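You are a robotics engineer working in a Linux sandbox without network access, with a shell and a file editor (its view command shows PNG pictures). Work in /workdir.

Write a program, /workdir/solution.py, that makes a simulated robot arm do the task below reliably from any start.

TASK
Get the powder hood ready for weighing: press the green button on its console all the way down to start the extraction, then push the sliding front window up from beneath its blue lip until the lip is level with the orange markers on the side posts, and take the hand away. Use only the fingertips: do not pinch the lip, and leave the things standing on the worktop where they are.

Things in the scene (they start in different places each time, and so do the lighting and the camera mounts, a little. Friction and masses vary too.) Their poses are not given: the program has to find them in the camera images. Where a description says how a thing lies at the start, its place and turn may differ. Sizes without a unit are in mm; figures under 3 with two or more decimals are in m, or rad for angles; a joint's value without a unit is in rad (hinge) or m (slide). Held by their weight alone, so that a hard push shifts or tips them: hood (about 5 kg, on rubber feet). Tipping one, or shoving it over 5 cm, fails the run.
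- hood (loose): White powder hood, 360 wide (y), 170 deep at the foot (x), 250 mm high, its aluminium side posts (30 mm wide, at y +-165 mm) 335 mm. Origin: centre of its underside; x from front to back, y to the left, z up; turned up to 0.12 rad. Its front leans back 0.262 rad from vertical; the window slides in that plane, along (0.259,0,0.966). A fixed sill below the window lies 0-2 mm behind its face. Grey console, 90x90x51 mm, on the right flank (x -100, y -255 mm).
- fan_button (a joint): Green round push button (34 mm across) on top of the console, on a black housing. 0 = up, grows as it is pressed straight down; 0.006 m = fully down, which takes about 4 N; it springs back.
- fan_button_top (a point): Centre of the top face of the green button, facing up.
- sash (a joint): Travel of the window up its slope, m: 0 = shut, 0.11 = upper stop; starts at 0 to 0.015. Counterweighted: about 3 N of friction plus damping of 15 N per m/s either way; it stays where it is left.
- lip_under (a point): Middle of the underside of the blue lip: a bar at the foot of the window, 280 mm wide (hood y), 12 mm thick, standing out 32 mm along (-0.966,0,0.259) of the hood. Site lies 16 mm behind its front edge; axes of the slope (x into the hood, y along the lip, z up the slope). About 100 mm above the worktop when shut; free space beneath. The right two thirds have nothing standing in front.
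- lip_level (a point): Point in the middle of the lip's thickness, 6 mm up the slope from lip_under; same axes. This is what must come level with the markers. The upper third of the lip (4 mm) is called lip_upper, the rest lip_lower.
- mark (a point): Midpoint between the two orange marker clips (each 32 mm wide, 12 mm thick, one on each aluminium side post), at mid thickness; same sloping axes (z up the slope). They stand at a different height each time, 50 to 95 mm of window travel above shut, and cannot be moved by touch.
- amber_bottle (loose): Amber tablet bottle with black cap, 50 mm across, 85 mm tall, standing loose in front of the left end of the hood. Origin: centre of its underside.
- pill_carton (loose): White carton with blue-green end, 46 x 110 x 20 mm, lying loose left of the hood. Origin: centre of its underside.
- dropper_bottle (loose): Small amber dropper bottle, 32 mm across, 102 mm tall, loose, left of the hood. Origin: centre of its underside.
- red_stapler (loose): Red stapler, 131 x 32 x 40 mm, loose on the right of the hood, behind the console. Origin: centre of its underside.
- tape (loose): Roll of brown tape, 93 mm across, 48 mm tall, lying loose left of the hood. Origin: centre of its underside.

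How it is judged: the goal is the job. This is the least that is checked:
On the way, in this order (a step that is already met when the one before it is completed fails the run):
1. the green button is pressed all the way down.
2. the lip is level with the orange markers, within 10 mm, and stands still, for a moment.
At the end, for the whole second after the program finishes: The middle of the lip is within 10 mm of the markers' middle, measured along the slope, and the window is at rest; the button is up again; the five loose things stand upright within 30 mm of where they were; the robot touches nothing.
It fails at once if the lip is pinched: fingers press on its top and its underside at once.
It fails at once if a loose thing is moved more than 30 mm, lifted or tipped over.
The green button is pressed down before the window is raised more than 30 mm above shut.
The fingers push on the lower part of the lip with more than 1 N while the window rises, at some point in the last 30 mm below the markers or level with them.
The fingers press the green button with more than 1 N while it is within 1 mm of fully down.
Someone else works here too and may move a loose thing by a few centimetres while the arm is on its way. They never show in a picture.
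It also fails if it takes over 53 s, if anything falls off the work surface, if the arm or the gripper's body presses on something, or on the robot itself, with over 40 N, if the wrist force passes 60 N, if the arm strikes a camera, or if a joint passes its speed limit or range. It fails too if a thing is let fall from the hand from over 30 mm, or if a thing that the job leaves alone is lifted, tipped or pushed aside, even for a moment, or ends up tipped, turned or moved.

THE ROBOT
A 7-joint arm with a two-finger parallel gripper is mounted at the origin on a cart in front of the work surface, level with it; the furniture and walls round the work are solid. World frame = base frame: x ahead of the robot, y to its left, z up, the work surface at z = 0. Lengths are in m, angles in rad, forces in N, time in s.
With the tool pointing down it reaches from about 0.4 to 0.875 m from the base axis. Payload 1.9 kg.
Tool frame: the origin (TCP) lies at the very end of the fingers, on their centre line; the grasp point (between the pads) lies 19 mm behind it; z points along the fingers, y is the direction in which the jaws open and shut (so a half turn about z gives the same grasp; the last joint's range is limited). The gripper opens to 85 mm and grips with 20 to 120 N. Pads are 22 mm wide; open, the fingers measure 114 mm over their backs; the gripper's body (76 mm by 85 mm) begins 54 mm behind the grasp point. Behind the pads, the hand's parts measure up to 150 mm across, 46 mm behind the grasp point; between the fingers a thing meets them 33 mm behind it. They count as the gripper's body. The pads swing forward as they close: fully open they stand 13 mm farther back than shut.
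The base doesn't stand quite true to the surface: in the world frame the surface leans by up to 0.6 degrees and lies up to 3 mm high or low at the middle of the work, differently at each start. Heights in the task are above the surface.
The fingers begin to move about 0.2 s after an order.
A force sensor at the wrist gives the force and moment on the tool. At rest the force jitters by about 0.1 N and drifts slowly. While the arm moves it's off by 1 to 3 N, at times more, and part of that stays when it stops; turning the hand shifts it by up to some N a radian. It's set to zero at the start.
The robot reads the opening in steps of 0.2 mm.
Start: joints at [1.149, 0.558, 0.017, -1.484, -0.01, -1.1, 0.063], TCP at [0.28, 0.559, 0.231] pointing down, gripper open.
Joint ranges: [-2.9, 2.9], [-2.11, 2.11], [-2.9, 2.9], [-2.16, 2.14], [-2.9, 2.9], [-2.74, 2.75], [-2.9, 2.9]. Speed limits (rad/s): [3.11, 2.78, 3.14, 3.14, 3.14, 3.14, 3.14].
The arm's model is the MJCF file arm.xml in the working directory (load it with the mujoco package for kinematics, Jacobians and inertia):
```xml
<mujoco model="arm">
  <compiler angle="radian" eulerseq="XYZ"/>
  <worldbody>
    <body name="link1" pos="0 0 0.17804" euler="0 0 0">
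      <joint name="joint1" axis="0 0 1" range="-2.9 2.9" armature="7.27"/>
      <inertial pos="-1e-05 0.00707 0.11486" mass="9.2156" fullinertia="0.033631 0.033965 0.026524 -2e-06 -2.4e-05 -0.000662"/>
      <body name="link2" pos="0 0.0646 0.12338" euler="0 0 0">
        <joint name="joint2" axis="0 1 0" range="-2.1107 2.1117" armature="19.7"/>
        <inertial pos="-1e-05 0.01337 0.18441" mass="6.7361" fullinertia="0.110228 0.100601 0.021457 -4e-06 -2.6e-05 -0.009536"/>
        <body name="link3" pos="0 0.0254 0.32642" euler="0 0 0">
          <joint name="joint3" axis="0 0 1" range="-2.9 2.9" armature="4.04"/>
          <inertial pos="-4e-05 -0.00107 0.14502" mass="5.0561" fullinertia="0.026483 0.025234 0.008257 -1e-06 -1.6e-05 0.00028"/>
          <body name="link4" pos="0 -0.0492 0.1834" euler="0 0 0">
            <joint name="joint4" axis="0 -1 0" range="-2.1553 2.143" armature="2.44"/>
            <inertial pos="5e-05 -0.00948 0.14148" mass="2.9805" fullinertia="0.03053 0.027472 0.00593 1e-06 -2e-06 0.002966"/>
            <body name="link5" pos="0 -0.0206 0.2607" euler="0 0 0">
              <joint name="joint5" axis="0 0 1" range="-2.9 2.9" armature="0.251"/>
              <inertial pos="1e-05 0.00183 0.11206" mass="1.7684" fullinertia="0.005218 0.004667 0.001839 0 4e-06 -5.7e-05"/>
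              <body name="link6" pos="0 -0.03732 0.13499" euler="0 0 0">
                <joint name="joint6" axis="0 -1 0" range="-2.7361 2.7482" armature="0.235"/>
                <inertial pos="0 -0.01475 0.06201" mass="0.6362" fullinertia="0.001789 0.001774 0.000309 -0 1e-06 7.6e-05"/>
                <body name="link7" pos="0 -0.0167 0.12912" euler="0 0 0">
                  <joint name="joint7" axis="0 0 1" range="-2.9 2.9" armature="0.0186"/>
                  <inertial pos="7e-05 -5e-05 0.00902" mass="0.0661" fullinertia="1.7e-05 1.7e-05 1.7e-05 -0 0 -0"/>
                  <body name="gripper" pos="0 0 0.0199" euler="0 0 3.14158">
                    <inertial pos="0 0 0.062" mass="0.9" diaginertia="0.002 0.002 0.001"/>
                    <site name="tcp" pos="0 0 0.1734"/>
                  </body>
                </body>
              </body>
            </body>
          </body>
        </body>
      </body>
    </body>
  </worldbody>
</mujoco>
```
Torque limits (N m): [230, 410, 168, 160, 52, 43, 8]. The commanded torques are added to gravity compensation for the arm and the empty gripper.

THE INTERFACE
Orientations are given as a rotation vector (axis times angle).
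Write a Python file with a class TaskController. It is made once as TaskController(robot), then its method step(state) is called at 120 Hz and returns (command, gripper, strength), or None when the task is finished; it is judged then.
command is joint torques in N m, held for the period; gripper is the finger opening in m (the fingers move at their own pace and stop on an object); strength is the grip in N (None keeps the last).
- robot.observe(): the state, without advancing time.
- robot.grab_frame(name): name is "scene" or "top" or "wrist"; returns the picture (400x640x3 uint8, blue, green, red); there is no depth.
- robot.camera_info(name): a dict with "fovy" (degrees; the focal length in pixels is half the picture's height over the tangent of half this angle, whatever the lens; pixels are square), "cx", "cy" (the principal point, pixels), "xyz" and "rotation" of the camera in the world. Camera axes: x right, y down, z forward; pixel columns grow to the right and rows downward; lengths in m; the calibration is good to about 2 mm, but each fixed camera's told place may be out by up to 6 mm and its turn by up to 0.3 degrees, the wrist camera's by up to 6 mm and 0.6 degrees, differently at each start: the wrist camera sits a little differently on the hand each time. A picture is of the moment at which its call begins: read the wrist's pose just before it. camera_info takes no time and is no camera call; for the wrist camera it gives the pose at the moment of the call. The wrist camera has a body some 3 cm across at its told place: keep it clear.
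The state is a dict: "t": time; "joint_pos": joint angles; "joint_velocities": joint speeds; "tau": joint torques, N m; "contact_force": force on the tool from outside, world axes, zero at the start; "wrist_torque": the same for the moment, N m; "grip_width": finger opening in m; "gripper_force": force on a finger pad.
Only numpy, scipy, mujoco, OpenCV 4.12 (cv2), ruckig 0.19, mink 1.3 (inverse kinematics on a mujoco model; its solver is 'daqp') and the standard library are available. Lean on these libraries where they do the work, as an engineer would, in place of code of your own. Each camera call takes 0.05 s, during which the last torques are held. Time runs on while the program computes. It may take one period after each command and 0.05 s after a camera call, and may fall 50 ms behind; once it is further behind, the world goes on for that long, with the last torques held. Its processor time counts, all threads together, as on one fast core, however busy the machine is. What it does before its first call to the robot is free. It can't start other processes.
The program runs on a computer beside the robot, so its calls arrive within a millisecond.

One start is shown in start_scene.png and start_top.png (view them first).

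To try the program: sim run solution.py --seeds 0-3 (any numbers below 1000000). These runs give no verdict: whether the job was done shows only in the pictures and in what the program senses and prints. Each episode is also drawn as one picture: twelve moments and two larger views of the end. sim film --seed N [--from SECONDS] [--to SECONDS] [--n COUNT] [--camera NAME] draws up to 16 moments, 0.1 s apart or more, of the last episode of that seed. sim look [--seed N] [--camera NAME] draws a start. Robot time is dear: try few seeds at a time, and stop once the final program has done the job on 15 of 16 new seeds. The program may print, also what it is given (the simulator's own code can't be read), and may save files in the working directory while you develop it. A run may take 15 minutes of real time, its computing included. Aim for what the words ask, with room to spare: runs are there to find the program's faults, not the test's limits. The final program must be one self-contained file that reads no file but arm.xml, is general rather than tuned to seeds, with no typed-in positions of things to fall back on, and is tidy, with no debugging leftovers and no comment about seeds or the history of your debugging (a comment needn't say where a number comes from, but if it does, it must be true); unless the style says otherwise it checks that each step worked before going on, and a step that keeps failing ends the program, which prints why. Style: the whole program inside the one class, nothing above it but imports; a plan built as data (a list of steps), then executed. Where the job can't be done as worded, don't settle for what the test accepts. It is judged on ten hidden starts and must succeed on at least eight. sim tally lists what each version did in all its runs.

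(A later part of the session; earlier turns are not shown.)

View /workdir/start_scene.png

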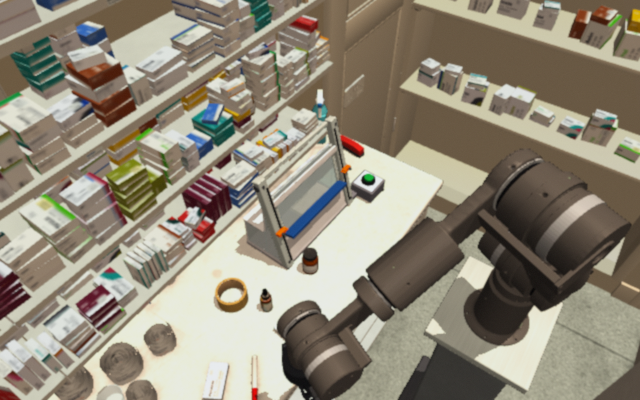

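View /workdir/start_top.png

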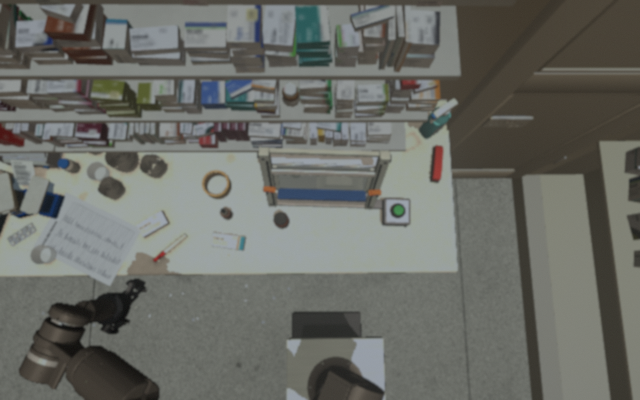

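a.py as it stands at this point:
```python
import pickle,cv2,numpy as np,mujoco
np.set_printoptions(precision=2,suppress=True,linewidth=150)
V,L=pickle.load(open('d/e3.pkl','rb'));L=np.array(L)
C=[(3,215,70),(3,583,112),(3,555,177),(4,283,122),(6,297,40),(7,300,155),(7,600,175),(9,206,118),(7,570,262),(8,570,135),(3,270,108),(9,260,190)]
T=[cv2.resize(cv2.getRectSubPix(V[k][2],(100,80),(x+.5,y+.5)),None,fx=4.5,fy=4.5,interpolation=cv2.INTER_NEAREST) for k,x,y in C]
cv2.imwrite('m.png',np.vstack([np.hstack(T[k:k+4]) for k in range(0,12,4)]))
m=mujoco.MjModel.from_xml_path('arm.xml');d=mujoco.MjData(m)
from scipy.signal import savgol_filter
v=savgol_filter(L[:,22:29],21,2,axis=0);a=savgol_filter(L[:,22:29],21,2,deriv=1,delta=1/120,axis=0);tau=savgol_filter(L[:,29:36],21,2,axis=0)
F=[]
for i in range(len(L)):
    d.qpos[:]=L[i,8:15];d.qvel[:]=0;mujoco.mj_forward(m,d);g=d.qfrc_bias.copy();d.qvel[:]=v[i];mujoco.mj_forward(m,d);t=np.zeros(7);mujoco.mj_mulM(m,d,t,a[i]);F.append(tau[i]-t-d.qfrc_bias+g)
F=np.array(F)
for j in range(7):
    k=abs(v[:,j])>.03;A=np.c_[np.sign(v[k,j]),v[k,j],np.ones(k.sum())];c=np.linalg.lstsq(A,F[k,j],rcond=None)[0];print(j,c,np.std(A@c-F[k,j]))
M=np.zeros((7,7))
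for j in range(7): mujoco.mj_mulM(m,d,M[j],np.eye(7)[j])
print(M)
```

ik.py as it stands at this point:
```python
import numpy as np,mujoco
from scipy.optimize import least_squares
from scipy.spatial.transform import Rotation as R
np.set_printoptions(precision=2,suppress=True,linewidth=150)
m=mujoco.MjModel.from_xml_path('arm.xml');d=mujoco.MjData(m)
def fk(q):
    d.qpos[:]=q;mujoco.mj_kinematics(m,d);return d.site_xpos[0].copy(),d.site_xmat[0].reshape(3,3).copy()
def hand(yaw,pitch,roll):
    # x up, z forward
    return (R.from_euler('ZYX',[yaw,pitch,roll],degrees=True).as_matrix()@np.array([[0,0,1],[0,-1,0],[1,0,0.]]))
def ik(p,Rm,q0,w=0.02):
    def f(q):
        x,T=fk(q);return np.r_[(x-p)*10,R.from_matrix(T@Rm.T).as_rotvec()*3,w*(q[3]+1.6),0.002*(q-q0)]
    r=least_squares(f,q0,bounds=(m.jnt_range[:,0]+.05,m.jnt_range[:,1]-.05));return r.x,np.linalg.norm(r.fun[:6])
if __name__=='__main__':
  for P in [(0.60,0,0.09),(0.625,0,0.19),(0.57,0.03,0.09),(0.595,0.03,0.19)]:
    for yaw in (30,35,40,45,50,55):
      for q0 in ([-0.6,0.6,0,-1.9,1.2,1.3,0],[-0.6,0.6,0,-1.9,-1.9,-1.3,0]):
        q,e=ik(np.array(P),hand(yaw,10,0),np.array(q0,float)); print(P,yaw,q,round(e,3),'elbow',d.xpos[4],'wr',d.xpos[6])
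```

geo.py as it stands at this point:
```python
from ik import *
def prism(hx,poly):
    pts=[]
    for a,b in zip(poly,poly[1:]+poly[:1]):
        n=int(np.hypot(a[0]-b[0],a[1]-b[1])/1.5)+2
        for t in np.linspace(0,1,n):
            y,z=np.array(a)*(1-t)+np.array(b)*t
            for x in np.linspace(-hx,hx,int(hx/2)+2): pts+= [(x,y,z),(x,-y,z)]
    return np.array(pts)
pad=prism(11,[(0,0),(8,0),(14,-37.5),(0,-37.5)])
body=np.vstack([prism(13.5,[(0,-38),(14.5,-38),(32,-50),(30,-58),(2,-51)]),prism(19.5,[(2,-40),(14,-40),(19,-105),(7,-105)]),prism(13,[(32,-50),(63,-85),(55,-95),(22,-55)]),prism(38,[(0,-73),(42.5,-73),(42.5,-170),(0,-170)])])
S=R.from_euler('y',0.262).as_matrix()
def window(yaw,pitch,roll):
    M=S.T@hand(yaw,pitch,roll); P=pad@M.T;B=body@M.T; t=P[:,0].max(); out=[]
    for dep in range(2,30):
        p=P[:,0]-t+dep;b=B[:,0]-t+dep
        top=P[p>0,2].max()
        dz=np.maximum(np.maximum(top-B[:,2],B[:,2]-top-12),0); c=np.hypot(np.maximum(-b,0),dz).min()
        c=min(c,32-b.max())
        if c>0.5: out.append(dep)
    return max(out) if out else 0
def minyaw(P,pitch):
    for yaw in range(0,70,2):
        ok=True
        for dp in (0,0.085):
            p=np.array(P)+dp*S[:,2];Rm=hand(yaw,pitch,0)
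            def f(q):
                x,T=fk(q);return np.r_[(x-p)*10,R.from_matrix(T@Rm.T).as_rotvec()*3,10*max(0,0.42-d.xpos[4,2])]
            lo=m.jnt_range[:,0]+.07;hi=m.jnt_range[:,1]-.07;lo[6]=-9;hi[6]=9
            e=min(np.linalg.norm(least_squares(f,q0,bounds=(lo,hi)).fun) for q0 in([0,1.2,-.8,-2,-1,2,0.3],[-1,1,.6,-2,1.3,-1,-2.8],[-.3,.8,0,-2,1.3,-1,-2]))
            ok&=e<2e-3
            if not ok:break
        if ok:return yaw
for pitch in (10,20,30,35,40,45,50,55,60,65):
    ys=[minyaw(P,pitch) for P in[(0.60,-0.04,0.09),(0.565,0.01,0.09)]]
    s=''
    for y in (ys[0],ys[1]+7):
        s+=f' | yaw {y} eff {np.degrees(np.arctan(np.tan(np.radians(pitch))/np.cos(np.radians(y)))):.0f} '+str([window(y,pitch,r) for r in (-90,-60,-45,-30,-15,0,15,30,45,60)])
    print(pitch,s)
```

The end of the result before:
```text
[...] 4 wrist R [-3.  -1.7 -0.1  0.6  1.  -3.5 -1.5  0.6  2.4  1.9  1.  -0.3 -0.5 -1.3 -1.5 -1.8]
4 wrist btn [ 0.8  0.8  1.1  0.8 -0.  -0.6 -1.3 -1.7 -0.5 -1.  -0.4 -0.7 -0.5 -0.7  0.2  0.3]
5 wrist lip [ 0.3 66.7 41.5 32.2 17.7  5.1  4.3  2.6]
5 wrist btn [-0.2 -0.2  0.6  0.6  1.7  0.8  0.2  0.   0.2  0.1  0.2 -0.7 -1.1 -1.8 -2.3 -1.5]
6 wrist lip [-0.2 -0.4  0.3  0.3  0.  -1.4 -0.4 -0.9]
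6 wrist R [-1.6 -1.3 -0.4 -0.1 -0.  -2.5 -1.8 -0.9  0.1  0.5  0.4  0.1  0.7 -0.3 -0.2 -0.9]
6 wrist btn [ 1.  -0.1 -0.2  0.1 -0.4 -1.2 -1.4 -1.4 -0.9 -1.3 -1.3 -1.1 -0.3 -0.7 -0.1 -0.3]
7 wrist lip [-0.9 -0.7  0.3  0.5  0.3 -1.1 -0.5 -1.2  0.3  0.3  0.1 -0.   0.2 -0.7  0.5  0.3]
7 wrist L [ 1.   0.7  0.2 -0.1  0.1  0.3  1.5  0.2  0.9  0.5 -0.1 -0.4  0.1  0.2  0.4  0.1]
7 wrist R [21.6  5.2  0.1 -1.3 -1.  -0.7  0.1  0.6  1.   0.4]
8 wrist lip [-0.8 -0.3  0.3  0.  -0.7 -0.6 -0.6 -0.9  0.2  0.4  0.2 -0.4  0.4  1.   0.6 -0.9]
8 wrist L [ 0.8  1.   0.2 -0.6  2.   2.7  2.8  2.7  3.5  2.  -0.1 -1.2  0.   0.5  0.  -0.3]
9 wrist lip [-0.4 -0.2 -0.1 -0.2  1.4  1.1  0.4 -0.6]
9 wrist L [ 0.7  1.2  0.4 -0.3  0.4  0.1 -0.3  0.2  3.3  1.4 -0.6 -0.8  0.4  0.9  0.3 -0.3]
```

```bash
cd /workdir; cat > solution.py <<'E'
import itertools
from collections import deque, namedtuple

import cv2
import mink
import mujoco
import numpy as np
from ruckig import InputParameter, Ruckig, Trajectory
from scipy.interpolate import CubicSpline
from scipy.optimize import least_squares
from scipy.spatial.transform import Rotation


class TaskController:
    """Presses the hood's fan button, then lifts its window to the markers.

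    Seeing: the outlines of the lip, clips and button in all pictures so far are
    fitted with one model of the hood, together with the cameras' mounting errors.

    Acting: the fingers stay shut. They press the button from above, then come in
    almost level under the lip. The elbow cannot fold enough to do that head-on,
    so the hand comes in from the right, where nothing stands.

    Frames: "hood" is the task's; "slope" has its origin where the window's face
    would meet the worktop, x into the hood, y along the lip and z up the slope.
    Actions are generators that yield once per control period.
    """

    class Failed(Exception):
        """A step did not work; the message says why."""

    Step = namedtuple("Step", "name action args tries")
    Pose = namedtuple("Pose", "point angles posture")
    View = namedtuple("View", "camera info lip_index outlines")

    # The hood, m.
    SLOPE = Rotation.from_euler("y", 0.262).as_matrix()
    SLOPE_ORIGIN = np.array([-0.084, 0.0, 0.0])
    BUTTON_TOP = np.array([-0.100, -0.255, 0.073])
    BUTTON_RADIUS, BUTTON_HEIGHT, BUTTON_STROKE = 0.017, 0.015, 0.006
    LIP_BOX = ((-0.032, 0.0), (-0.140, 0.140), (-0.006, 0.006))
    CLIP_BOX = ((-0.028, -0.013), (0.149, 0.181), (-0.006, 0.006))
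    CLIP_POINTER = ((-0.028, -0.013), (0.143,), (-0.002, 0.002))
    LIP_START = 0.113  # middle of the range in which the lip starts, up the slope

    # Vision. Colours are HSV ranges.
    CAMERAS = ("scene", "top", "wrist")
    ORANGE = ((7, 160, 70), (19, 255, 255))
    COLOURS = {
        "lip": ((100, 110, 35), (118, 255, 255)),
        "button": ((52, 110, 35), (80, 255, 255)),
        "left clip": ORANGE,
        "right clip": ORANGE,
    }
    COMPASS = np.array([(np.cos(a), np.sin(a)) for a in np.arange(16) * np.pi / 8])
    SEARCH_MARGIN = 0.022  # m round a part's expected outline
    EDGE_LOSS = 0.35  # pixels that masking takes off an outline
    CAMERA_SPREAD = np.array([0.003] * 3 + [0.005] * 3)  # place m, turn rad
    WORKTOP_SPREAD = np.array([0.002, 0.005, 0.005])  # height m, leans rad

    # The arm. Joint friction was identified from logged free moves.
    PERIOD = 1 / 120
    KP, KD, KI = 1300.0, 55.0, 5000.0
    DRY_FRICTION = np.array([13.9, 21.6, 10.4, 13.8, 4.2, 2.0, 0.57])
    VISCOUS_FRICTION = np.array([14.1, 23.0, 11.1, 9.7, 1.8, 0.9, 0.27])
    MAX_TORQUE = np.array([230, 410, 168, 160, 52, 43, 8.0])
    MAX_SPEED = np.array([0.8, 0.6, 0.8, 0.8, 1.2, 1.2, 1.8])
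    MAX_ACCELERATION = np.array([1.5, 1.5, 1.5, 1.5, 3.0, 3.0, 4.0])
    ELBOW_FOLD = 2.04  # most that the lift may be planned to fold joint 4
    DOWN_POSTURE = np.array([-0.2, 0.5, 0.0, -1.8, 0.0, -0.9, 0.5])
    SIDE_POSTURE = np.array([-0.5, 1.0, -0.2, -2.0, 2.0, -1.55, -2.4])
    GRIP = 40.0
    TIP_BOX = ((-0.011, 0.011), (-0.007, 0.007), (0.0,))  # shut fingertips, tool frame

    # The job. Hand angles are yaw, pitch and roll in the hood frame, degrees.
    PRESS_ANGLES = (0, 82, 90)
    LIFT_YAWS, LIFT_PITCH, LIFT_ROLL = range(36, 55, 2), 8, 35
    LIFT_SPOT = (-0.017, -0.035)  # slope x and y at which the tips carry the lip
    STANDOFF = 0.075  # back along the fingers from that spot
    UNDER_LIP = 0.010  # clearance while going in and out
    LAST_STRETCH = 0.018  # the lip is measured again this far below the markers
    LEVEL_TOLERANCE = 0.005
    PRESS_FORCE, TOUCH_FORCE = 10.0, 1.5
    BUMP_FORCE, INSERT_FORCE, LIFT_FORCE = 15.0, 7.0, 18.0

    def __init__(self, robot):
        self.robot = robot
        self.model = mujoco.MjModel.from_xml_path("arm.xml")
        self.data = mujoco.MjData(self.model)
        self.ik_state = mink.Configuration(self.model)
        self.ik_tool = mink.FrameTask("tcp", "site", 1.0, 0.3, lm_damping=1e-3)
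        self.ik_posture = mink.PostureTask(self.model, 1e-3)
        self.ik_limits = [mink.ConfigurationLimit(self.model, min_distance_from_limits=0.07)]

        self.state = None
        self.forces = deque(maxlen=4)
        self.q_ref, self.v_ref, self.a_ref = None, np.zeros(7), np.zeros(7)
        self.error_sum = np.zeros(7)
        self.resting = False

        self.views = []
        self.hood = None  # place and xyz Euler angles in the world
        self.mark = None  # slope z of the markers
        self.lips = []  # slope z of the lip's middle, one for each place it was seen at
        self.camera_errors = np.zeros((len(self.CAMERAS), 6))

        self.program = self.execute(self.build_plan())

    # ---------------------------------------------------------------- the plan

    def build_plan(self):
        """The steps in order; points are in the hood frame."""
        down, side = self.DOWN_POSTURE, self.SIDE_POSTURE
        overview = self.Pose((-0.17, -0.01, 0.33), (0, 80, 0), down)
        beside_post = self.Pose((-0.14, -0.245, 0.21), (0, 90, 0), down)
        over_button = self.Pose(self.BUTTON_TOP + (0, 0, 0.05), self.PRESS_ANGLES, down)
        clear = self.Pose((-0.17, -0.24, 0.25), self.PRESS_ANGLES, down)
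        facing = self.Pose((-0.19, -0.12, 0.24), (52, 22, 35), side)
        clips = ("left clip", "right clip")
        return [
            self.Step("find the hood", self.find_hood, (), 3),
            self.Step("survey the hood", self.inspect, (overview, ("lip", *clips)), 2),
            self.Step("survey the console", self.inspect, (beside_post, ("button",)), 2),
            self.Step("aim at the button", self.inspect, (over_button, ("button",)), 2),
            self.Step("press the button", self.press_button, (), 3),
            self.Step("leave the console", self.go_to, (clear,), 2),
            self.Step("survey the window", self.inspect, (facing, ("lip", "left clip")), 2),
            self.Step("raise the window", self.raise_window, (facing,), 3),
        ]

    def execute(self, plan):
        for step in plan:
            for attempt in range(1, step.tries + 1):
                try:
                    yield from step.action(*step.args)
                    break
                except self.Failed as why:
                    print(f"{step.name}: try {attempt} of {step.tries} failed: {why}")
                    yield from self.hold(0.2)
            else:
                print(f"Stopped: could not {step.name}.")
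                return
        print(f"Done: the lip is {1000 * -self.gap():+.1f} mm from the markers.")

    def step(self, state):
        self.state = state
        self.forces.append(state["contact_force"])
        if self.q_ref is None:
            self.q_ref = np.array(state["joint_pos"])
        try:
            next(self.program)
        except StopIteration:
            return None
        return self.servo(self.robot.observe()), 0.0, self.GRIP

    # --------------------------------------------------------------- the steps

    def find_hood(self):
        """First estimate: the two clips and the button, from the fixed cameras."""
        yield from self.rest()
        shots = [self.shoot(camera) for camera in ("scene", "top")]
        clips = self.triangulate_blobs(shots, self.ORANGE, (0.12, 0.25))
        buttons = self.triangulate_blobs(shots, self.COLOURS["button"], (0.03, 0.11))
        guesses = [self.guess_hood(left, right, button)
                   for left, right in itertools.permutations(clips, 2) for button in buttons]
        mismatch, hood, mark = min(guesses, key=lambda g: g[0], default=(np.inf, None, None))
        if mismatch > 0.03:
            raise self.Failed("no two clips and a button that lie as on the hood")
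        self.hood, self.mark, self.lips, self.views = hood, mark, [self.LIP_START], []
        self.update_estimate(shots, self.COLOURS)

    def inspect(self, pose, parts):
        yield from self.go_to(pose)
        yield from self.look(parts)

    def press_button(self):
        """Press to the hard stop; it counts only if the button gave way first."""
        turn = self.hand_turn(self.PRESS_ANGLES)
        up = self.hood_turn()[:, 2]
        tip = self.highest_tip_corner(turn, -up) @ up
        touching = self.to_world(self.BUTTON_TOP) - tip * up
        yield from self.line(touching + 0.012 * up, turn, 0.08, self.BUMP_FORCE)
        yield from self.hold(0.25)

        unloaded, first_touch = self.force(), None
        stroke = self.line_path(touching - (self.BUTTON_STROKE + 0.008) * up, turn)
        for _ in self.follow(*stroke, speed=0.012):
            push = (self.force() - unloaded) @ up
            if push < self.TOUCH_FORCE:
                first_touch = None
            elif first_touch is None:
                first_touch = self.tool_pose()[0]
            if push > self.PRESS_FORCE:
                break
            yield
        yield from self.hold(0.3)
        push, bottom = (self.force() - unloaded) @ up, self.tool_pose()[0]
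        yield from self.line(touching + 0.04 * up, turn, 0.08, 2 * self.BUMP_FORCE)

        travel = 0.0 if first_touch is None else (first_touch - bottom) @ up
        if push < 0.7 * self.PRESS_FORCE or travel < 0.5 * self.BUTTON_STROKE:
            yield from self.look(("button",))
            raise self.Failed(f"felt {push:.1f} N after {1000 * travel:.1f} mm of travel")
        print(f"Button pressed: {push:.1f} N after {1000 * travel:.1f} mm of travel.")

    def raise_window(self, facing):
        """Lift the lip, take the hand away and check the result from the facing pose."""
        if self.gap() > self.LEVEL_TOLERANCE:
            turn = self.choose_lift_turn()
            up, back = self.slope_turn()[:, 2], -self.STANDOFF * turn[:, 2]
            entry = self.carry_point(turn, self.lips[-1] - self.UNDER_LIP) + back
            yield from self.move(self.solve_ik(entry, turn, self.SIDE_POSTURE))
            yield from self.look(("lip",))
            try:
                yield from self.push_lip(turn)
            except self.Failed as why:
                print(f"The push was cut short: {why}")
            lowered = self.tool_pose()[0] - self.UNDER_LIP * up
            yield from self.line(lowered, turn, 0.04, 2 * self.BUMP_FORCE)
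            yield from self.line(lowered + back, turn, 0.10, self.BUMP_FORCE)
        yield from self.go_to(facing)
        yield from self.look(("lip", "left clip"), lip_expected=self.mark)
        if abs(self.gap()) > self.LEVEL_TOLERANCE:
            raise self.Failed(f"the lip is {1000 * -self.gap():+.1f} mm from the markers")

    def push_lip(self, turn):
        """Go in under the lip, lift it most of the way, measure, and lift the rest."""
        under = self.carry_point(turn, self.lips[-1] - self.UNDER_LIP)
        yield from self.line(under, turn, 0.05, self.INSERT_FORCE)
        pause = max(self.mark - self.LAST_STRETCH, self.mark - self.gap() / 2)
        yield from self.line(self.carry_point(turn, pause), turn, 0.04, self.LIFT_FORCE)
        yield from self.look(("lip",), lip_expected=pause)
        if abs(self.lips[-1] - pause) > 0.008:
            raise self.Failed("the lip has not risen with the fingertips")
        level = self.tool_pose()[0] + self.gap() * self.slope_turn()[:, 2]
        yield from self.line(level, turn, 0.02, self.LIFT_FORCE)
        yield from self.hold(0.6)

    def choose_lift_turn(self):
        """The most nearly head-on hand with which the elbow manages the whole lift."""
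        for yaw in self.LIFT_YAWS:
            turn = self.hand_turn((yaw, self.LIFT_PITCH, self.LIFT_ROLL))
            low = self.carry_point(turn, self.lips[-1] - self.UNDER_LIP)
            high = self.carry_point(turn, self.mark)
            back = -self.STANDOFF * turn[:, 2]
            joints = [self.SIDE_POSTURE]
            try:
                for point in (low + back, low, high, high + back):
                    joints.append(self.solve_ik(point, turn, joints[-1]))
            except self.Failed:
                continue
            if max(abs(q[3]) for q in joints) < self.ELBOW_FOLD:
                return turn
        raise self.Failed("the arm cannot reach under the lip")

    # ---------------------------------------------------------------- geometry

    def gap(self):
        """How far the lip is below the markers."""
        return self.mark - self.lips[-1]

    def hood_turn(self):
        return Rotation.from_euler("xyz", self.hood[3:]).as_matrix()

    def slope_turn(self):
        return self.hood_turn() @ self.SLOPE

    def to_world(self, point):
        return self.hood[:3] + self.hood_turn() @ point

    def hand_turn(self, angles):
        """Tool axes in the world; at zero angles it points into the hood, camera up."""
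        ahead = np.array([[0, 0, 1], [0, -1, 0], [1, 0, 0]])
        turn = Rotation.from_euler("ZYX", angles, degrees=True).as_matrix()
        return self.hood_turn() @ turn @ ahead

    def highest_tip_corner(self, turn, direction):
        """The fingertips' corner farthest along a direction, as an offset from the TCP."""
        return max(self.corners(self.TIP_BOX) @ turn.T, key=lambda c: c @ direction)

    def carry_point(self, turn, level):
        """Where the TCP is when the fingertips carry the lip's middle at a slope z."""
        spot = self.SLOPE_ORIGIN + self.SLOPE @ (*self.LIFT_SPOT, level + self.LIP_BOX[2][0])
        return self.to_world(spot) - self.highest_tip_corner(turn, self.slope_turn()[:, 2])

    @staticmethod
    def corners(box):
        return np.array(list(itertools.product(*box)))

    def part_points(self, hood, mark, lip):
        """For each coloured part, world points whose convex hull is that part."""
        clip = np.vstack([self.corners(self.CLIP_BOX), self.corners(self.CLIP_POINTER)])
        on_slope = {
            "lip": self.corners(self.LIP_BOX) + (0, 0, lip),
            "left clip": clip + (0, 0, mark),
            "right clip": clip * (1, -1, 1) + (0, 0, mark),
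        }
        parts = {name: p @ self.SLOPE.T + self.SLOPE_ORIGIN for name, p in on_slope.items()}
        rim = self.BUTTON_TOP + self.BUTTON_RADIUS * self.COMPASS @ np.eye(2, 3)
        parts["button"] = np.vstack([rim, rim - (0, 0, self.BUTTON_HEIGHT)])
        turn = Rotation.from_euler("xyz", hood[3:]).as_matrix()
        return {name: p @ turn.T + hood[:3] for name, p in parts.items()}

    # ------------------------------------------------------------------ vision

    def look(self, parts, lip_expected=None):
        """Add a wrist picture to the estimate; lip_expected means the lip may have moved."""
        yield from self.hold(0.2)
        yield from self.rest()
        self.update_estimate([self.shoot("wrist")], parts, lip_expected)

    def shoot(self, camera):
        """Returns the camera's number, its pinhole model and its picture in HSV."""
        told = self.robot.camera_info(camera)
        picture = self.robot.grab_frame(camera)
        info = {
            "focal": picture.shape[0] / 2 / np.tan(np.radians(told["fovy"]) / 2),
            "centre": np.array([told["cx"], told["cy"]]) - 0.5,
            "place": np.array(told["xyz"]),
            "turn": Rotation.from_rotvec(told["rotation"]).as_matrix(),
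        }
        return self.CAMERAS.index(camera), info, cv2.cvtColor(picture, cv2.COLOR_BGR2HSV)

    @staticmethod
    def project(points, info, error):
        """Pixels of world points, and the pixels per metre at their distance."""
        local = ((points - info["place"]) @ info["turn"] - error[:3]) @ cv2.Rodrigues(error[3:])[0]
        depth = np.maximum(local[:, 2:], 0.02)
        return info["focal"] * local[:, :2] / depth + info["centre"], info["focal"] / depth.mean()

    def triangulate_blobs(self, shots, colour, heights):
        """Points within a range of heights where rays to blobs in two pictures meet."""
        rays = []
        for _, info, hsv in shots:
            _, _, stats, centres = cv2.connectedComponentsWithStats(cv2.inRange(hsv, *colour))
            centres = centres[(stats[:, cv2.CC_STAT_AREA] > 12) & (stats[:, cv2.CC_STAT_AREA] < 300)]
            slopes = (centres - info["centre"]) / info["focal"]
            rays.append([(info["place"], info["turn"] @ (*s, 1.0)) for s in slopes])
        points = []
        for (a, u), (b, v) in itertools.product(*rays):
            s, t = np.linalg.lstsq(np.column_stack([u, -v]), b - a, rcond=None)[0]
            p, q = a + s * u, b + t * v
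            if np.linalg.norm(p - q) < 0.03 and heights[0] < (p[2] + q[2]) / 2 < heights[1]:
                points.append((p + q) / 2)
        return points

    def guess_hood(self, left, right, button):
        """The hood pose and marker level that three points imply, after their mismatch."""
        across, middle = left - right, (left + right) / 2
        turn = Rotation.from_euler("z", np.arctan2(-across[0], across[1]))
        clip_x = np.mean(self.CLIP_BOX[0])
        mark = (middle[2] - self.SLOPE[2, 0] * clip_x) / self.SLOPE[2, 2]
        place = middle - turn.apply(self.SLOPE_ORIGIN + self.SLOPE @ (clip_x, 0, mark))
        hood = np.r_[place, turn.as_euler("xyz")]
        parts = self.part_points(hood, mark, self.LIP_START)
        seen = {"left clip": left, "right clip": right, "button": button}
        mismatch = max(np.linalg.norm(parts[name].mean(0) - p) for name, p in seen.items())
        return mismatch, hood, mark

    def measure_outline(self, hsv, colour, pixels, margin):
        """Find a part near its expected pixels; None if it is not there.

        Returns compass directions and how far the part reaches along each, leaving
        out directions in which the picture's edge or the search area cuts it off.
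        """
        grown = (pixels[:, None] + margin * self.COMPASS).reshape(-1, 2)
        area = np.zeros(hsv.shape[:2], np.uint8)
        cv2.fillConvexPoly(area, cv2.convexHull(grown.astype(np.int32)), 255)
        kernel = np.ones((3, 3), np.uint8)
        mask = cv2.morphologyEx(cv2.inRange(hsv, *colour) & area, cv2.MORPH_OPEN, kernel)
        contours, _ = cv2.findContours(mask, cv2.RETR_EXTERNAL, cv2.CHAIN_APPROX_NONE)
        if not contours:
            return None
        contour = max(contours, key=cv2.contourArea)[:, 0]
        reach = contour @ self.COMPASS.T
        columns, rows = contour[reach.argmax(0)].T
        whole = cv2.erode(area, kernel, iterations=2, borderValue=0)[rows, columns] > 0
        if whole.sum() < 4:
            return None
        return self.COMPASS[whole], reach.max(0)[whole] + 0.5 + self.EDGE_LOSS

    def update_estimate(self, shots, needed, lip_expected=None):
        """Refit with new pictures; keep the result only if the needed parts fit in them."""
        lips = self.lips + ([] if lip_expected is None else [lip_expected])
        parts = self.part_points(self.hood, self.mark, lips[-1])
        last_seen = self.part_points(self.hood, self.mark, self.lips[-1])["lip"]
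        parts["lip"] = np.vstack([parts["lip"], last_seen])
        new = []
        for camera, info, hsv in shots:
            outlines = {}
            for name, points in parts.items():
                pixels, scale = self.project(points, info, self.camera_errors[camera])
                margin = self.SEARCH_MARGIN * scale
                outline = self.measure_outline(hsv, self.COLOURS[name], pixels, margin)
                if outline is not None:
                    outlines[name] = outline
            new.append(self.View(camera, info, len(lips) - 1, outlines))

        views = self.views + new
        x = np.r_[self.hood, self.mark, self.camera_errors.ravel(), lips]
        for loss in ("soft_l1", "cauchy"):
            x = least_squares(self.residuals, x, args=(views,), loss=loss, x_scale=0.003,
                              ftol=1e-3, max_nfev=15).x
        for name in needed:
            misses = [np.median(abs(r)) for part, r in self.outline_misses(x, new) if part == name]
            if min(misses, default=np.inf) > 2.5:
                raise self.Failed(f"the {name} is not seen where it should be")
        self.views = views
        self.hood, self.mark, self.camera_errors, self.lips = self.unpack(x)

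    def unpack(self, x):
        end = 7 + self.camera_errors.size
        return x[:6], x[6], x[7:end].reshape(-1, 6), list(x[end:])

    def outline_misses(self, x, views):
        """Per part seen: model outline less measured outline, in standard deviations."""
        hood, mark, errors, lips = self.unpack(x)
        parts = [self.part_points(hood, mark, lip) for lip in lips]
        for view in views:
            for name, (directions, reach) in view.outlines.items():
                points = parts[view.lip_index][name]
                pixels, scale = self.project(points, view.info, errors[view.camera])
                yield name, ((pixels @ directions.T).max(0) - reach) / (0.7 + 0.0004 * scale)

    def residuals(self, x, views):
        hood, _, errors, _ = self.unpack(x)
        priors = [hood[2:5] / self.WORKTOP_SPREAD, (errors / self.CAMERA_SPREAD).ravel()]
        return np.concatenate(priors + [r for _, r in self.outline_misses(x, views)])

    # ------------------------------------------------------------------ motion

    def force(self):
        return np.mean(self.forces, axis=0)

    def tool_pose(self, q=None):
        self.data.qpos[:] = self.state["joint_pos"] if q is None else q
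        mujoco.mj_kinematics(self.model, self.data)
        site = self.data.site("tcp")
        return site.xpos.copy(), site.xmat.reshape(3, 3).copy()

    def solve_ik(self, point, turn, near):
        self.ik_state.update(near)
        self.ik_posture.set_target(near)
        self.ik_tool.set_target(
            mink.SE3.from_rotation_and_translation(mink.SO3.from_matrix(turn), point))
        for _ in range(40):
            change = mink.solve_ik(self.ik_state, [self.ik_tool, self.ik_posture], 1.0, "daqp",
                                   damping=1e-4, limits=self.ik_limits)
            self.ik_state.integrate_inplace(change, 1.0)
            if np.linalg.norm(self.ik_tool.compute_error(self.ik_state)) < 5e-5:
                return self.ik_state.q.copy()
        raise self.Failed(f"the arm cannot reach {np.round(point, 3)}")

    def go_to(self, pose):
        point, turn = self.to_world(pose.point), self.hand_turn(pose.angles)
        yield from self.move(self.solve_ik(point, turn, pose.posture))

    def move(self, joints):
        yield from self.guard(self.follow([self.q_ref, joints]), self.BUMP_FORCE)

    def line(self, point, turn, speed, force_limit):
        yield from self.guard(self.follow(*self.line_path(point, turn), speed), force_limit)

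    def line_path(self, point, turn):
        """Joint waypoints of a straight TCP move, and its length."""
        start = self.tool_pose(self.q_ref)[0]
        waypoints = [self.q_ref]
        for p in np.linspace(start, point, 5)[1:]:
            waypoints.append(self.solve_ik(p, turn, waypoints[-1]))
        return waypoints, np.linalg.norm(point - start)

    def follow(self, waypoints, length=0.0, speed=np.inf):
        """Run the reference through joint waypoints, from rest to rest."""
        path = CubicSpline(np.linspace(0, 1, len(waypoints)), waypoints)
        rates = np.maximum(abs(path(path.x, 1)).max(0), 1e-3)
        limits = InputParameter(1)
        limits.current_position, limits.target_position = [0.0], [1.0]
        limits.max_velocity = [min((self.MAX_SPEED / rates).min(), speed / max(length, 1e-4))]
        limits.max_acceleration = [(self.MAX_ACCELERATION / rates).min()]
        limits.max_jerk = [6 * limits.max_acceleration[0]]
        timing = Trajectory(1)
        Ruckig(1).calculate(limits, timing)
        for t in np.arange(0, timing.duration + self.PERIOD, self.PERIOD):
            (s,), (rate,), (acceleration,) = timing.at_time(min(t, timing.duration))
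            self.q_ref, self.v_ref = path(s), path(s, 1) * rate
            self.a_ref = path(s, 1) * acceleration + path(s, 2) * rate**2
            self.resting = False
            yield

    def guard(self, motion, force_limit):
        """Run a motion, but stop where the arm is if the wrist force changes too much."""
        before = self.force()
        for _ in motion:
            change = np.linalg.norm(self.force() - before)
            if change > force_limit:
                self.q_ref = np.array(self.state["joint_pos"])
                yield from self.hold(0.1)
                raise self.Failed(f"the hand met something ({change:.0f} N)")
            yield

    def hold(self, seconds):
        self.v_ref, self.a_ref = np.zeros(7), np.zeros(7)
        for _ in range(round(seconds / self.PERIOD)):
            yield

    def rest(self):
        """Let the joints' friction hold the arm, so that it stays put while we compute."""
        self.resting = True
        yield from self.hold(0.05)

    def servo(self, state):
        """Computed-torque PID with friction feedforward."""
        if self.resting:
            self.error_sum[:] = 0
            return np.zeros(7)
        error = self.q_ref - state["joint_pos"]
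        self.error_sum = np.clip(self.error_sum + error * self.PERIOD, -0.005, 0.005)
        self.data.qpos[:] = state["joint_pos"]
        mujoco.mj_fwdPosition(self.model, self.data)
        gravity = self.inverse_dynamics(np.zeros(7), np.zeros(7))
        acceleration = (self.a_ref + self.KP * error + self.KI * self.error_sum
                        + self.KD * (self.v_ref - state["joint_velocities"]))
        friction = (0.9 * self.DRY_FRICTION * np.tanh(self.v_ref / 0.005)
                    + self.VISCOUS_FRICTION * self.v_ref)
        torque = self.inverse_dynamics(self.v_ref, acceleration) - gravity + friction
        return np.clip(torque, -0.6 * self.MAX_TORQUE, 0.6 * self.MAX_TORQUE)

    def inverse_dynamics(self, velocity, acceleration):
        self.data.qvel[:] = velocity
        mujoco.mj_fwdVelocity(self.model, self.data)
        inertial = np.zeros(7)
        mujoco.mj_mulM(self.model, self.data, inertial, acceleration)
        return inertial + self.data.qfrc_bias
E
cat > dbg_tail.py <<'E'

import pickle, os, time
Base = TaskController
class TaskController(Base):
    def __init__(s, r):
        s.L=[]; s.V=[]; s.EST=[]; super().__init__(r)
    def shoot(s, c):
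        o=super().shoot(c); s.V.append((c,o[1],cv2.cvtColor(o[2],cv2.COLOR_HSV2BGR),s.state['t'])); return o
    def update_estimate(s,*a):
        t=time.process_time()
        try: super().update_estimate(*a)
        finally:
            s.EST.append((s.hood.copy(),s.mark,list(s.lips),s.camera_errors.copy()))
            print('t%.1f'%s.state['t'],(s.hood*1e3).round(1).tolist(),'mark %.1f'%(s.mark*1e3),(np.array(s.lips)*1e3).round(1),(s.camera_errors[2]*1e3).round(1).tolist(),'cpu %.2f'%(time.process_time()-t))
    def choose_lift_turn(s):
        T=super().choose_lift_turn(); z=s.hood_turn().T@T[:,2]; print('yaw',np.degrees(np.arctan2(z[1],z[0])).round()); return T
    def step(s, st):
        o=super().step(st)
        s.L.append(np.r_[st['t'],s.tool_pose(s.q_ref)[0],s.tool_pose()[0],st['contact_force'],st['joint_pos'],np.zeros(7) if o is None else o[0]])
        if o is None:
            f=f'd/r{len(os.listdir("d"))}.pkl'; print(f); pickle.dump((s.V,s.L,s.EST,[tuple(v) for v in s.views]),open(f,'wb'))
        return o
E
cat > off.py <<'E'
import pickle,numpy as np,time,itertools,mujoco
from solution import *
np.set_printoptions(precision=3,suppress=True,linewidth=160)
class Rb:
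    def __init__(s,p):s.p=p
    def camera_info(s,n):return s.p[n][0]
    def grab_frame(s,n):return s.p[n][1]
for k in range(3):
    c=TaskController(Rb(pickle.load(open(f'd/p{k}.pkl','rb'))));t=time.time();list(c.find_hood());print(c.hood,c.mark,c.lips,time.time()-t)
V=pickle.load(open('d/e3.pkl','rb'))[0]
r=Rb({v[0]:v[1:3] for v in V[:2]});c=TaskController(r);list(c.find_hood())
for v in V[3:10]:
    r.p['wrist']=v[1:3];t=time.time();list(c.look(()));print(c.hood*1e3,c.mark*1e3,c.lips,c.camera_errors[2]*1e3,time.time()-t)
# kinematic sweep
for x,y,yaw,mark in itertools.product((.62,.66,.70),(-.07,.07),(-.12,.12),(.2,)):
    c=TaskController(None);c.hood=np.array([x,y,0,0,0,yaw]);c.mark=mark;c.lips=[.106];c.q_ref=np.array([1.149,0.558,0.017,-1.484,-0.01,-1.1,0.063]);c.forces.append(np.zeros(3))
    Q=[]
    def run(g):
        for _ in g:Q.append(c.q_ref)
    try:
        P=c.build_plan()
        for i in(1,2,3,5,6):run(c.go_to(P[i].args[0]))
        T=c.choose_lift_turn();b=-c.STANDOFF*T[:,2];lo=c.carry_point(T,.096);hi=c.carry_point(T,mark)
        run(c.move(c.solve_ik(lo+b,T,c.SIDE_POSTURE)))
        for p in(lo,hi,hi+b):run(c.line(p,T,.05,9))
        run(c.go_to(P[6].args[0]))
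        Q=np.array(Q);z=c.hood_turn().T@T[:,2]
        print(x,y,yaw,'yaw',np.degrees(np.arctan2(z[1],z[0])).round(),Q.min(0)[[3,6]],Q.max(0)[[1,4]],len(Q)/120)
    except c.Failed as e:print(x,y,yaw,e)
E
python off.py
```

```text
[ 0.67  -0.061 -0.001  0.001  0.    -0.123] 0.19915294984228848 [np.float64(0.12099935831888503)] 0.15653181076049805
[ 0.677  0.042 -0.002  0.002  0.002  0.104] 0.17480332748033217 [np.float64(0.11184376447583567)] 0.1364455223083496
Traceback (most recent call last):
  File "/workdir/off.py", line 9, in <module>
    c=TaskController(Rb(pickle.load(open(f'd/p{k}.pkl','rb'))));t=time.time();list(c.find_hood());print(c.hood,c.mark,c.lips,time.time()-t)
                                                                              ~~~~^^^^^^^^^^^^^^^
  File "/workdir/solution.py", line 168, in find_hood
    raise self.Failed("no two clips and a button that lie as on the hood")
solution.TaskController.Failed: no two clips and a button that lie as on the hood
```

```bash
cd /workdir; cat > a.py <<'E'
exec(open('off.py').read().split('for k in')[0])
for k in range(3):
    c=TaskController(Rb(pickle.load(open(f'd/p{k}.pkl','rb'))))
    shots=[c.shoot(n) for n in('scene','top')]
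    cl=c.triangulate_blobs(shots,c.ORANGE,(.1,.3));bt=c.triangulate_blobs(shots,c.COLOURS['button'],(0,.15));print(np.array(cl),np.array(bt))
    print(sorted(c.guess_hood(l,r,b)[0] for l,r in itertools.permutations(cl,2) for b in bt)[:3])
E
python a.py
```

```text
[[ 0.597 -0.216  0.186]
 [ 0.637  0.108  0.187]] [[ 0.537 -0.301  0.053]]
[np.float64(0.013706546912597187), np.float64(0.5190506192369819)]
[[ 0.629 -0.118  0.175]
 [ 0.596  0.202  0.174]] [[ 0.595 -0.216  0.065]]
[np.float64(0.0029865177286821677), np.float64(0.5172164460071912)]
[[ 0.564 -0.121  0.163]
 [ 0.597  0.207  0.166]] [[ 0.508 -0.209  0.035]]
[np.float64(0.0319284904645809), np.float64(0.5208809308596484)]
```

```bash
cd /workdir; python - <<'E'
s=open('solution.py').read()
s=s.replace("""        mark = (middle[2] - self.SLOPE[2, 0] * clip_x) / self.SLOPE[2, 2]
""","""        height = middle[2] - button[2] + self.BUTTON_TOP[2] - self.BUTTON_HEIGHT / 2
        mark = (height - self.SLOPE[2, 0] * clip_x) / self.SLOPE[2, 2]
""").replace("(0.12, 0.25)","(0.09, 0.27)").replace("(0.03, 0.11)","(0.0, 0.13)").replace("np.linalg.norm(p - q) < 0.03","np.linalg.norm(p - q) < 0.04")
open('solution.py','w').write(s)
E
python off.py
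```

```text
[ 0.67  -0.061 -0.001  0.001  0.    -0.123] 0.19915514561170333 [np.float64(0.12099888816278982)] 0.17486953735351562
[ 0.677  0.042 -0.002  0.002  0.002  0.104] 0.1748035219030413 [np.float64(0.11184388500434803)] 0.14498543739318848
[ 0.633  0.036 -0.001  0.004 -0.    -0.099] 0.19048181542548498 [np.float64(0.11643824274070436)] 0.200927734375
[ 665.503  -56.265   -1.352    2.007    0.646 -119.819] 199.78979965279618 [np.float64(0.1203647366713786)] [ 0.888 -0.989 -0.123  1.246 -0.127  4.463] 0.23202753067016602
[ 666.467  -58.765   -0.533    2.916    2.235 -119.339] 198.37296358252755 [np.float64(0.1197653942467756)] [-0.204 -0.856  1.711  6.419  8.768  7.464] 0.24656462669372559
[ 669.117  -53.828   -0.489    4.652    3.614 -118.636] 198.36132946337727 [np.float64(0.12041550970790123)] [-4.503 -3.896  1.243  5.817  7.73   6.898] 0.2751786708831787
[ 668.235  -53.569   -0.413    5.5      8.19  -116.426] 198.0755694611873 [np.float64(0.12173649872036842)] [-4.41  -4.567  0.972  2.821  7.863  5.04 ] 0.21167469024658203
[ 668.316  -53.543   -0.253    5.044    8.062 -116.508] 198.27205154622393 [np.float64(0.12100946727267012)] [-4.547 -4.53   0.474  2.674  7.881  4.986] 0.24019479751586914
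[ 668.557  -53.458   -0.159    4.569    6.761 -116.833] 198.58973013001264 [np.float64(0.12030444401634227)] [-4.55  -4.374 -0.071  2.943  7.166  4.881] 0.2552661895751953
[ 668.887  -53.554    0.001    4.163    4.547 -117.365] 198.7931013844901 [np.float64(0.12016998981453904)] [-4.672 -4.185 -0.119  3.59   7.405  5.13 ] 0.27478814125061035
0.62 -0.07 -0.12 yaw 40.0 [-2.027 -2.527] [1.357 1.956] 16.566666666666666
0.62 -0.07 0.12 yaw 36.0 [-1.908 -2.409] [1.191 1.655] 16.125
0.62 0.07 -0.12 the arm cannot reach [ 0.417 -0.026  0.24 ]
0.62 0.07 0.12 yaw 42.0 [-2.028 -2.548] [1.18  1.738] 16.241666666666667
0.66 -0.07 -0.12 yaw 40.0 [-2.014 -2.502] [1.185 1.862] 16.533333333333335
0.66 -0.07 0.12 yaw 36.0 [-1.833 -2.331] [1.176 1.688] 16.066666666666666
0.66 0.07 -0.12 the arm cannot reach [ 0.457 -0.026  0.24 ]
0.66 0.07 0.12 yaw 38.0 [-2.027 -2.513] [1.164 1.84 ] 16.066666666666666
0.7 -0.07 -0.12 yaw 36.0 [-2.024 -2.478] [1.167 1.976] 16.216666666666665
0.7 -0.07 0.12 yaw 36.0 [-1.752 -2.257] [1.171 1.714] 16.025
0.7 0.07 -0.12 yaw 50.0 [-2.04  -2.493] [1.15  1.924] 17.633333333333333
0.7 0.07 0.12 yaw 36.0 [-1.986 -2.454] [1.148 1.904] 15.983333333333333
```

```bash
cd /workdir; cat > a.py <<'E'
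from ik import *
from solution import TaskController as TC
c=TC(None)
for hood in [(.62,.06,-.12),(.66,0,0)]:
  c.hood=np.array([*hood[:2],0,0,0,hood[2]])
  for nm,ang,pt in [('lo',(46,8,35),.096),('hi',(46,8,35),.2),('hib',(46,8,35),.2),('lob',(46,8,35),.096),('f',(52,22,35),None),('f',(60,22,35),None)]:
    T=c.hand_turn(ang);p=c.carry_point(T,pt) if pt else c.to_world((-.19,-.12,.24))
    if nm[-1]=='b':p=p-.06*T[:,2]
    print(hood,nm,ang)
    for q3 in(-1,-.7,-.4,-.1,.2):
        def f(q):
            x,M=fk(q);return np.r_[(x-p)*10,R.from_matrix(M@T.T).as_rotvec()*3,q[2]-q3]
        r=least_squares(f,c.SIDE_POSTURE);f(r.x);print('   ',r.x,round(r.cost,5),d.xpos[4],d.xpos[6])
E
python a.py
```

```text
(0.62, 0.06, -0.12) lo (46, 8, 35)
    [ 0.11  1.65 -1.   -2.1   2.55 -2.47 -2.  ] 0.0 [0.5  0.12 0.3 ] [ 0.3  -0.18  0.13]
    [-0.07  1.43 -0.7  -2.1   2.18 -2.17 -2.37] 0.0 [0.5  0.02 0.41] [ 0.3  -0.18  0.13]
    [-0.3   1.27 -0.4  -2.13  1.99 -1.87 -2.58] 0.0 [ 0.47 -0.1   0.47] [ 0.3  -0.18  0.12]
    [-0.55  1.19 -0.1  -2.17  1.88 -1.58 -2.71] 0.0 [ 0.42 -0.21  0.5 ] [ 0.3  -0.18  0.12]
    [-0.8   1.17  0.2  -2.22  1.82 -1.3  -2.82] 0.0 [ 0.36 -0.31  0.49] [ 0.3  -0.18  0.12]
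(0.62, 0.06, -0.12) hi (46, 8, 35)
    [ 0.09  1.34 -1.   -2.1   2.3  -2.27 -2.01] 0.0 [0.48 0.11 0.46] [ 0.33 -0.18  0.23]
    [-0.08  1.13 -0.7  -2.12  2.08 -1.98 -2.23] 0.0 [0.45 0.02 0.55] [ 0.33 -0.18  0.23]
    [-0.29  0.98 -0.4  -2.15  1.95 -1.72 -2.37] 0.0 [ 0.41 -0.07  0.6 ] [ 0.33 -0.18  0.23]
    [-0.52  0.91 -0.1  -2.2   1.88 -1.49 -2.47] 0.0 [ 0.37 -0.16  0.62] [ 0.33 -0.18  0.22]
    [-0.75  0.89  0.2  -2.25  1.84 -1.28 -2.56] 0.0 [ 0.32 -0.24  0.62] [ 0.33 -0.18  0.22]
(0.62, 0.06, -0.12) hib (46, 8, 35)
    [-0.06  1.34 -1.   -2.14  2.1  -2.35 -2.18] 0.0 [0.49 0.04 0.46] [ 0.28 -0.22  0.24]
    [-0.22  1.12 -0.7  -2.16  1.91 -2.03 -2.35] 0.0 [ 0.45 -0.05  0.55] [ 0.28 -0.22  0.24]
    [-0.43  0.97 -0.4  -2.2   1.8  -1.75 -2.45] 0.0 [ 0.39 -0.13  0.6 ] [ 0.28 -0.22  0.23]
    [-0.66  0.89 -0.1  -2.24  1.73 -1.51 -2.51] 0.0 [ 0.34 -0.21  0.63] [ 0.28 -0.22  0.23]
    [-0.89  0.86  0.2  -2.3   1.7  -1.28 -2.56] 0.0 [ 0.28 -0.28  0.62] [ 0.28 -0.22  0.23]
(0.62, 0.06, -0.12) lob (46, 8, 35)
    [-0.04  1.67 -1.   -2.12  2.31 -2.56 -2.24] 0.0 [0.51 0.04 0.29] [ 0.25 -0.22  0.14]
    [-0.22  1.44 -0.7  -2.13  1.98 -2.21 -2.54] 0.0 [ 0.5  -0.06  0.4 ] [ 0.25 -0.22  0.13]
    [-0.45  1.27 -0.4  -2.16  1.82 -1.87 -2.68] 0.0 [ 0.45 -0.17  0.47] [ 0.25 -0.22  0.13]
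    [-0.7   1.18 -0.1  -2.21  1.73 -1.56 -2.76] 0.0 [ 0.39 -0.27  0.5 ] [ 0.25 -0.22  0.13]
    [-0.96  1.16  0.2  -2.26  1.67 -1.26 -2.83] 0.0 [ 0.31 -0.36  0.49] [ 0.25 -0.22  0.13]
(0.62, 0.06, -0.12) f (52, 22, 35)
    [-0.22  0.95 -1.   -2.17  1.53 -1.97 -2.31] 0.0 [ 0.4  -0.02  0.63] [ 0.22 -0.26  0.36]
    [-0.38  0.73 -0.7  -2.2   1.45 -1.67 -2.26] 0.0 [ 0.31 -0.07  0.7 ] [ 0.22 -0.26  0.36]
    [-0.59  0.59 -0.4  -2.24  1.39 -1.46 -2.22] 0.0 [ 0.25 -0.11  0.74] [ 0.22 -0.26  0.37]
    [-0.82  0.51 -0.1  -2.29  1.34 -1.3  -2.18] 0.0 [ 0.2  -0.15  0.75] [ 0.22 -0.26  0.37]
    [-1.06  0.46  0.2  -2.35  1.31 -1.16 -2.15] 0.0 [ 0.15 -0.19  0.75] [ 0.22 -0.26  0.37]
(0.62, 0.06, -0.12) f (60, 22, 35)
    [-0.2   0.98 -1.   -2.07  1.47 -2.01 -2.32] 0.0 [ 0.41 -0.02  0.62] [ 0.25 -0.28  0.36]
    [-0.36  0.77 -0.7  -2.1   1.37 -1.73 -2.25] 0.0 [ 0.33 -0.07  0.69] [ 0.25 -0.28  0.37]
    [-0.56  0.63 -0.4  -2.14  1.29 -1.52 -2.19] 0.0 [ 0.26 -0.11  0.73] [ 0.25 -0.28  0.37]
    [-0.79  0.54 -0.1  -2.2   1.23 -1.35 -2.13] 0.0 [ 0.21 -0.15  0.74] [ 0.25 -0.28  0.37]
    [-1.02  0.49  0.2  -2.25  1.19 -1.21 -2.08] 0.0 [ 0.17 -0.19  0.75] [ 0.25 -0.28  0.37]
(0.66, 0, 0) lo (46, 8, 35)
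    [-0.06  1.58 -1.   -1.81  2.33 -2.35 -2.03] 0.0 [0.51 0.03 0.34] [ 0.37 -0.27  0.13]
    [-0.21  1.37 -0.7  -1.82  2.02 -2.06 -2.25] 0.0 [ 0.49 -0.05  0.43] [ 0.37 -0.28  0.13]
    [-0.4   1.23 -0.4  -1.85  1.82 -1.78 -2.36] 0.0 [ 0.45 -0.14  0.49] [ 0.37 -0.28  0.13]
    [-0.62  1.14 -0.1  -1.9   1.67 -1.51 -2.42] 0.0 [ 0.4  -0.23  0.52] [ 0.37 -0.28  0.13]
    [-0.84  1.11  0.2  -1.95  1.56 -1.25 -2.44] 0.0 [ 0.34 -0.32  0.52] [ 0.37 -0.28  0.12]
(0.66, 0, 0) hi (46, 8, 35)
    [-0.05  1.33 -1.   -1.82  2.19 -2.22 -1.93] 0.0 [0.49 0.04 0.46] [ 0.4  -0.27  0.23]
    [-0.19  1.14 -0.7  -1.83  1.95 -1.95 -2.09] 0.0 [ 0.45 -0.04  0.54] [ 0.4  -0.28  0.23]
    [-0.38  1.   -0.4  -1.87  1.79 -1.7  -2.17] 0.0 [ 0.41 -0.11  0.59] [ 0.4  -0.28  0.23]
    [-0.58  0.92 -0.1  -1.92  1.67 -1.48 -2.21] 0.0 [ 0.36 -0.19  0.61] [ 0.4  -0.28  0.23]
    [-0.8   0.89  0.2  -1.97  1.58 -1.26 -2.23] 0.0 [ 0.31 -0.26  0.62] [ 0.4  -0.28  0.23]
(0.66, 0, 0) hib (46, 8, 35)
    [-0.17  1.32 -1.   -1.83  2.06 -2.28 -2.03] 0.0 [ 0.49 -0.02  0.47] [ 0.36 -0.32  0.24]
    [-0.31  1.13 -0.7  -1.85  1.83 -1.99 -2.15] 0.0 [ 0.44 -0.09  0.55] [ 0.36 -0.32  0.24]
    [-0.49  0.99 -0.4  -1.88  1.67 -1.74 -2.2 ] 0.0 [ 0.39 -0.16  0.6 ] [ 0.36 -0.32  0.24]
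    [-0.7   0.9  -0.1  -1.93  1.56 -1.51 -2.22] 0.0 [ 0.33 -0.22  0.62] [ 0.36 -0.32  0.24]
    [-0.91  0.86  0.2  -1.99  1.47 -1.3  -2.22] 0.0 [ 0.27 -0.29  0.63] [ 0.36 -0.32  0.24]
(0.66, 0, 0) lob (46, 8, 35)
    [-0.18  1.58 -1.   -1.82  2.16 -2.4  -2.16] 0.0 [ 0.51 -0.03  0.34] [ 0.33 -0.32  0.14]
    [-0.33  1.37 -0.7  -1.83  1.88 -2.09 -2.33] 0.0 [ 0.48 -0.11  0.44] [ 0.33 -0.32  0.13]
    [-0.52  1.21 -0.4  -1.87  1.69 -1.79 -2.4 ] 0.0 [ 0.43 -0.2   0.5 ] [ 0.33 -0.32  0.13]
    [-0.73  1.12 -0.1  -1.92  1.56 -1.52 -2.43] 0.0 [ 0.37 -0.28  0.53] [ 0.33 -0.32  0.13]
    [-0.96  1.09  0.2  -1.97  1.44 -1.27 -2.42] 0.0 [ 0.3  -0.35  0.53] [ 0.33 -0.32  0.13]
(0.66, 0, 0) f (52, 22, 35)
    [-0.29  1.04 -1.   -1.83  1.55 -2.06 -2.15] 0.0 [ 0.42 -0.06  0.59] [ 0.3  -0.36  0.37]
    [-0.43  0.84 -0.7  -1.86  1.41 -1.79 -2.1 ] 0.0 [ 0.35 -0.1   0.66] [ 0.3  -0.36  0.37]
    [-0.61  0.71 -0.4  -1.91  1.29 -1.58 -2.05] 0.0 [ 0.28 -0.15  0.7 ] [ 0.3  -0.36  0.37]
    [-0.82  0.62 -0.1  -1.96  1.2  -1.41 -1.99] 0.0 [ 0.23 -0.19  0.72] [ 0.3  -0.36  0.37]
    [-1.04  0.57  0.2  -2.02  1.13 -1.27 -1.93] 0.0 [ 0.18 -0.22  0.72] [ 0.3  -0.36  0.37]
(0.66, 0, 0) f (60, 22, 35)
    [-0.29  1.08 -1.   -1.73  1.49 -2.12 -2.17] 0.0 [ 0.43 -0.06  0.58] [ 0.34 -0.38  0.37]
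    [-0.42  0.89 -0.7  -1.76  1.34 -1.86 -2.11] 0.0 [ 0.36 -0.1   0.65] [ 0.33 -0.38  0.37]
    [-0.59  0.75 -0.4  -1.81  1.22 -1.66 -2.04] 0.0 [ 0.3  -0.15  0.69] [ 0.33 -0.38  0.37]
    [-0.79  0.66 -0.1  -1.86  1.11 -1.49 -1.97] 0.0 [ 0.25 -0.19  0.71] [ 0.33 -0.38  0.37]
    [-1.    0.61  0.2  -1.92  1.03 -1.35 -1.89] 0.0 [ 0.2  -0.23  0.71] [ 0.33 -0.38  0.37]
```

```bash
cd /workdir; python - <<'E'
s=open('solution.py').read()
s=s.replace("[-0.5, 1.0, -0.2, -2.0, 2.0, -1.55, -2.4]","[-0.35, 1.1, -0.5, -2.0, 1.85, -1.85, -2.4]").replace("ELBOW_FOLD = 2.04","ELBOW_FOLD = 2.08").replace("limits=0.07","limits=0.05")
s=s.replace("STANDOFF = 0.075","STANDOFF = 0.065").replace("(-0.017, -0.035)","(-0.019, -0.045)").replace("(-0.19, -0.12, 0.24), (52, 22, 35)","(-0.17, -0.15, 0.24), (60, 22, 35)").replace("range(36, 55, 2)","range(34, 55, 2)")
open('solution.py','w').write(s)
E
python off.py | tail -12; cat > a.py <<'E'
exec(open('geo.py').read().split('def minyaw')[0])
for yaw in(34,40,46,50,54):
  print(yaw,[window(yaw,8,r) for r in(25,35,45,55)],[round(((S.T@hand(yaw,8,r))@[0,14,0])[0],1) for r in(25,35,45,55)])
E
python a.py
```

```text
0.62 -0.07 -0.12 yaw 38.0 [-2.057 -2.552] [1.306 1.919] 15.966666666666667
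0.62 -0.07 0.12 yaw 34.0 [-1.908 -2.402] [1.289 1.786] 16.108333333333334
0.62 0.07 -0.12 yaw 54.0 [-2.048 -2.578] [1.282 1.859] 16.275
0.62 0.07 0.12 yaw 38.0 [-2.046 -2.552] [1.277 1.879] 15.775
0.66 -0.07 -0.12 yaw 34.0 [-2.071 -2.495] [1.274 2.04 ] 16.025
0.66 -0.07 0.12 yaw 34.0 [-1.833 -2.313] [1.268 1.834] 16.108333333333334
0.66 0.07 -0.12 yaw 50.0 [-2.045 -2.515] [1.253 1.966] 15.833333333333334
0.66 0.07 0.12 yaw 34.0 [-2.044 -2.491] [1.248 1.987] 15.833333333333334
0.7 -0.07 -0.12 yaw 34.0 [-2.008 -2.405] [1.243 2.093] 15.95
0.7 -0.07 0.12 yaw 34.0 [-1.752 -2.231] [1.254 1.875] 16.091666666666665
0.7 0.07 -0.12 yaw 44.0 [-2.074 -2.479] [1.228 2.107] 15.741666666666667
0.7 0.07 0.12 yaw 34.0 [-1.967 -2.394] [1.223 2.028] 15.766666666666667
34 [29, 29, 29, 29] [np.float64(7.7), np.float64(7.4), np.float64(6.8), np.float64(6.0)]
40 [25, 29, 29, 29] [np.float64(8.8), np.float64(8.4), np.float64(7.7), np.float64(6.7)]
46 [22, 20, 29, 29] [np.float64(9.8), np.float64(9.3), np.float64(8.5), np.float64(7.4)]
50 [17, 15, 24, 27] [np.float64(10.4), np.float64(9.9), np.float64(9.0), np.float64(7.9)]
54 [12, 9, 16, 23] [np.float64(11.0), np.float64(10.4), np.float64(9.5), np.float64(8.3)]
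```

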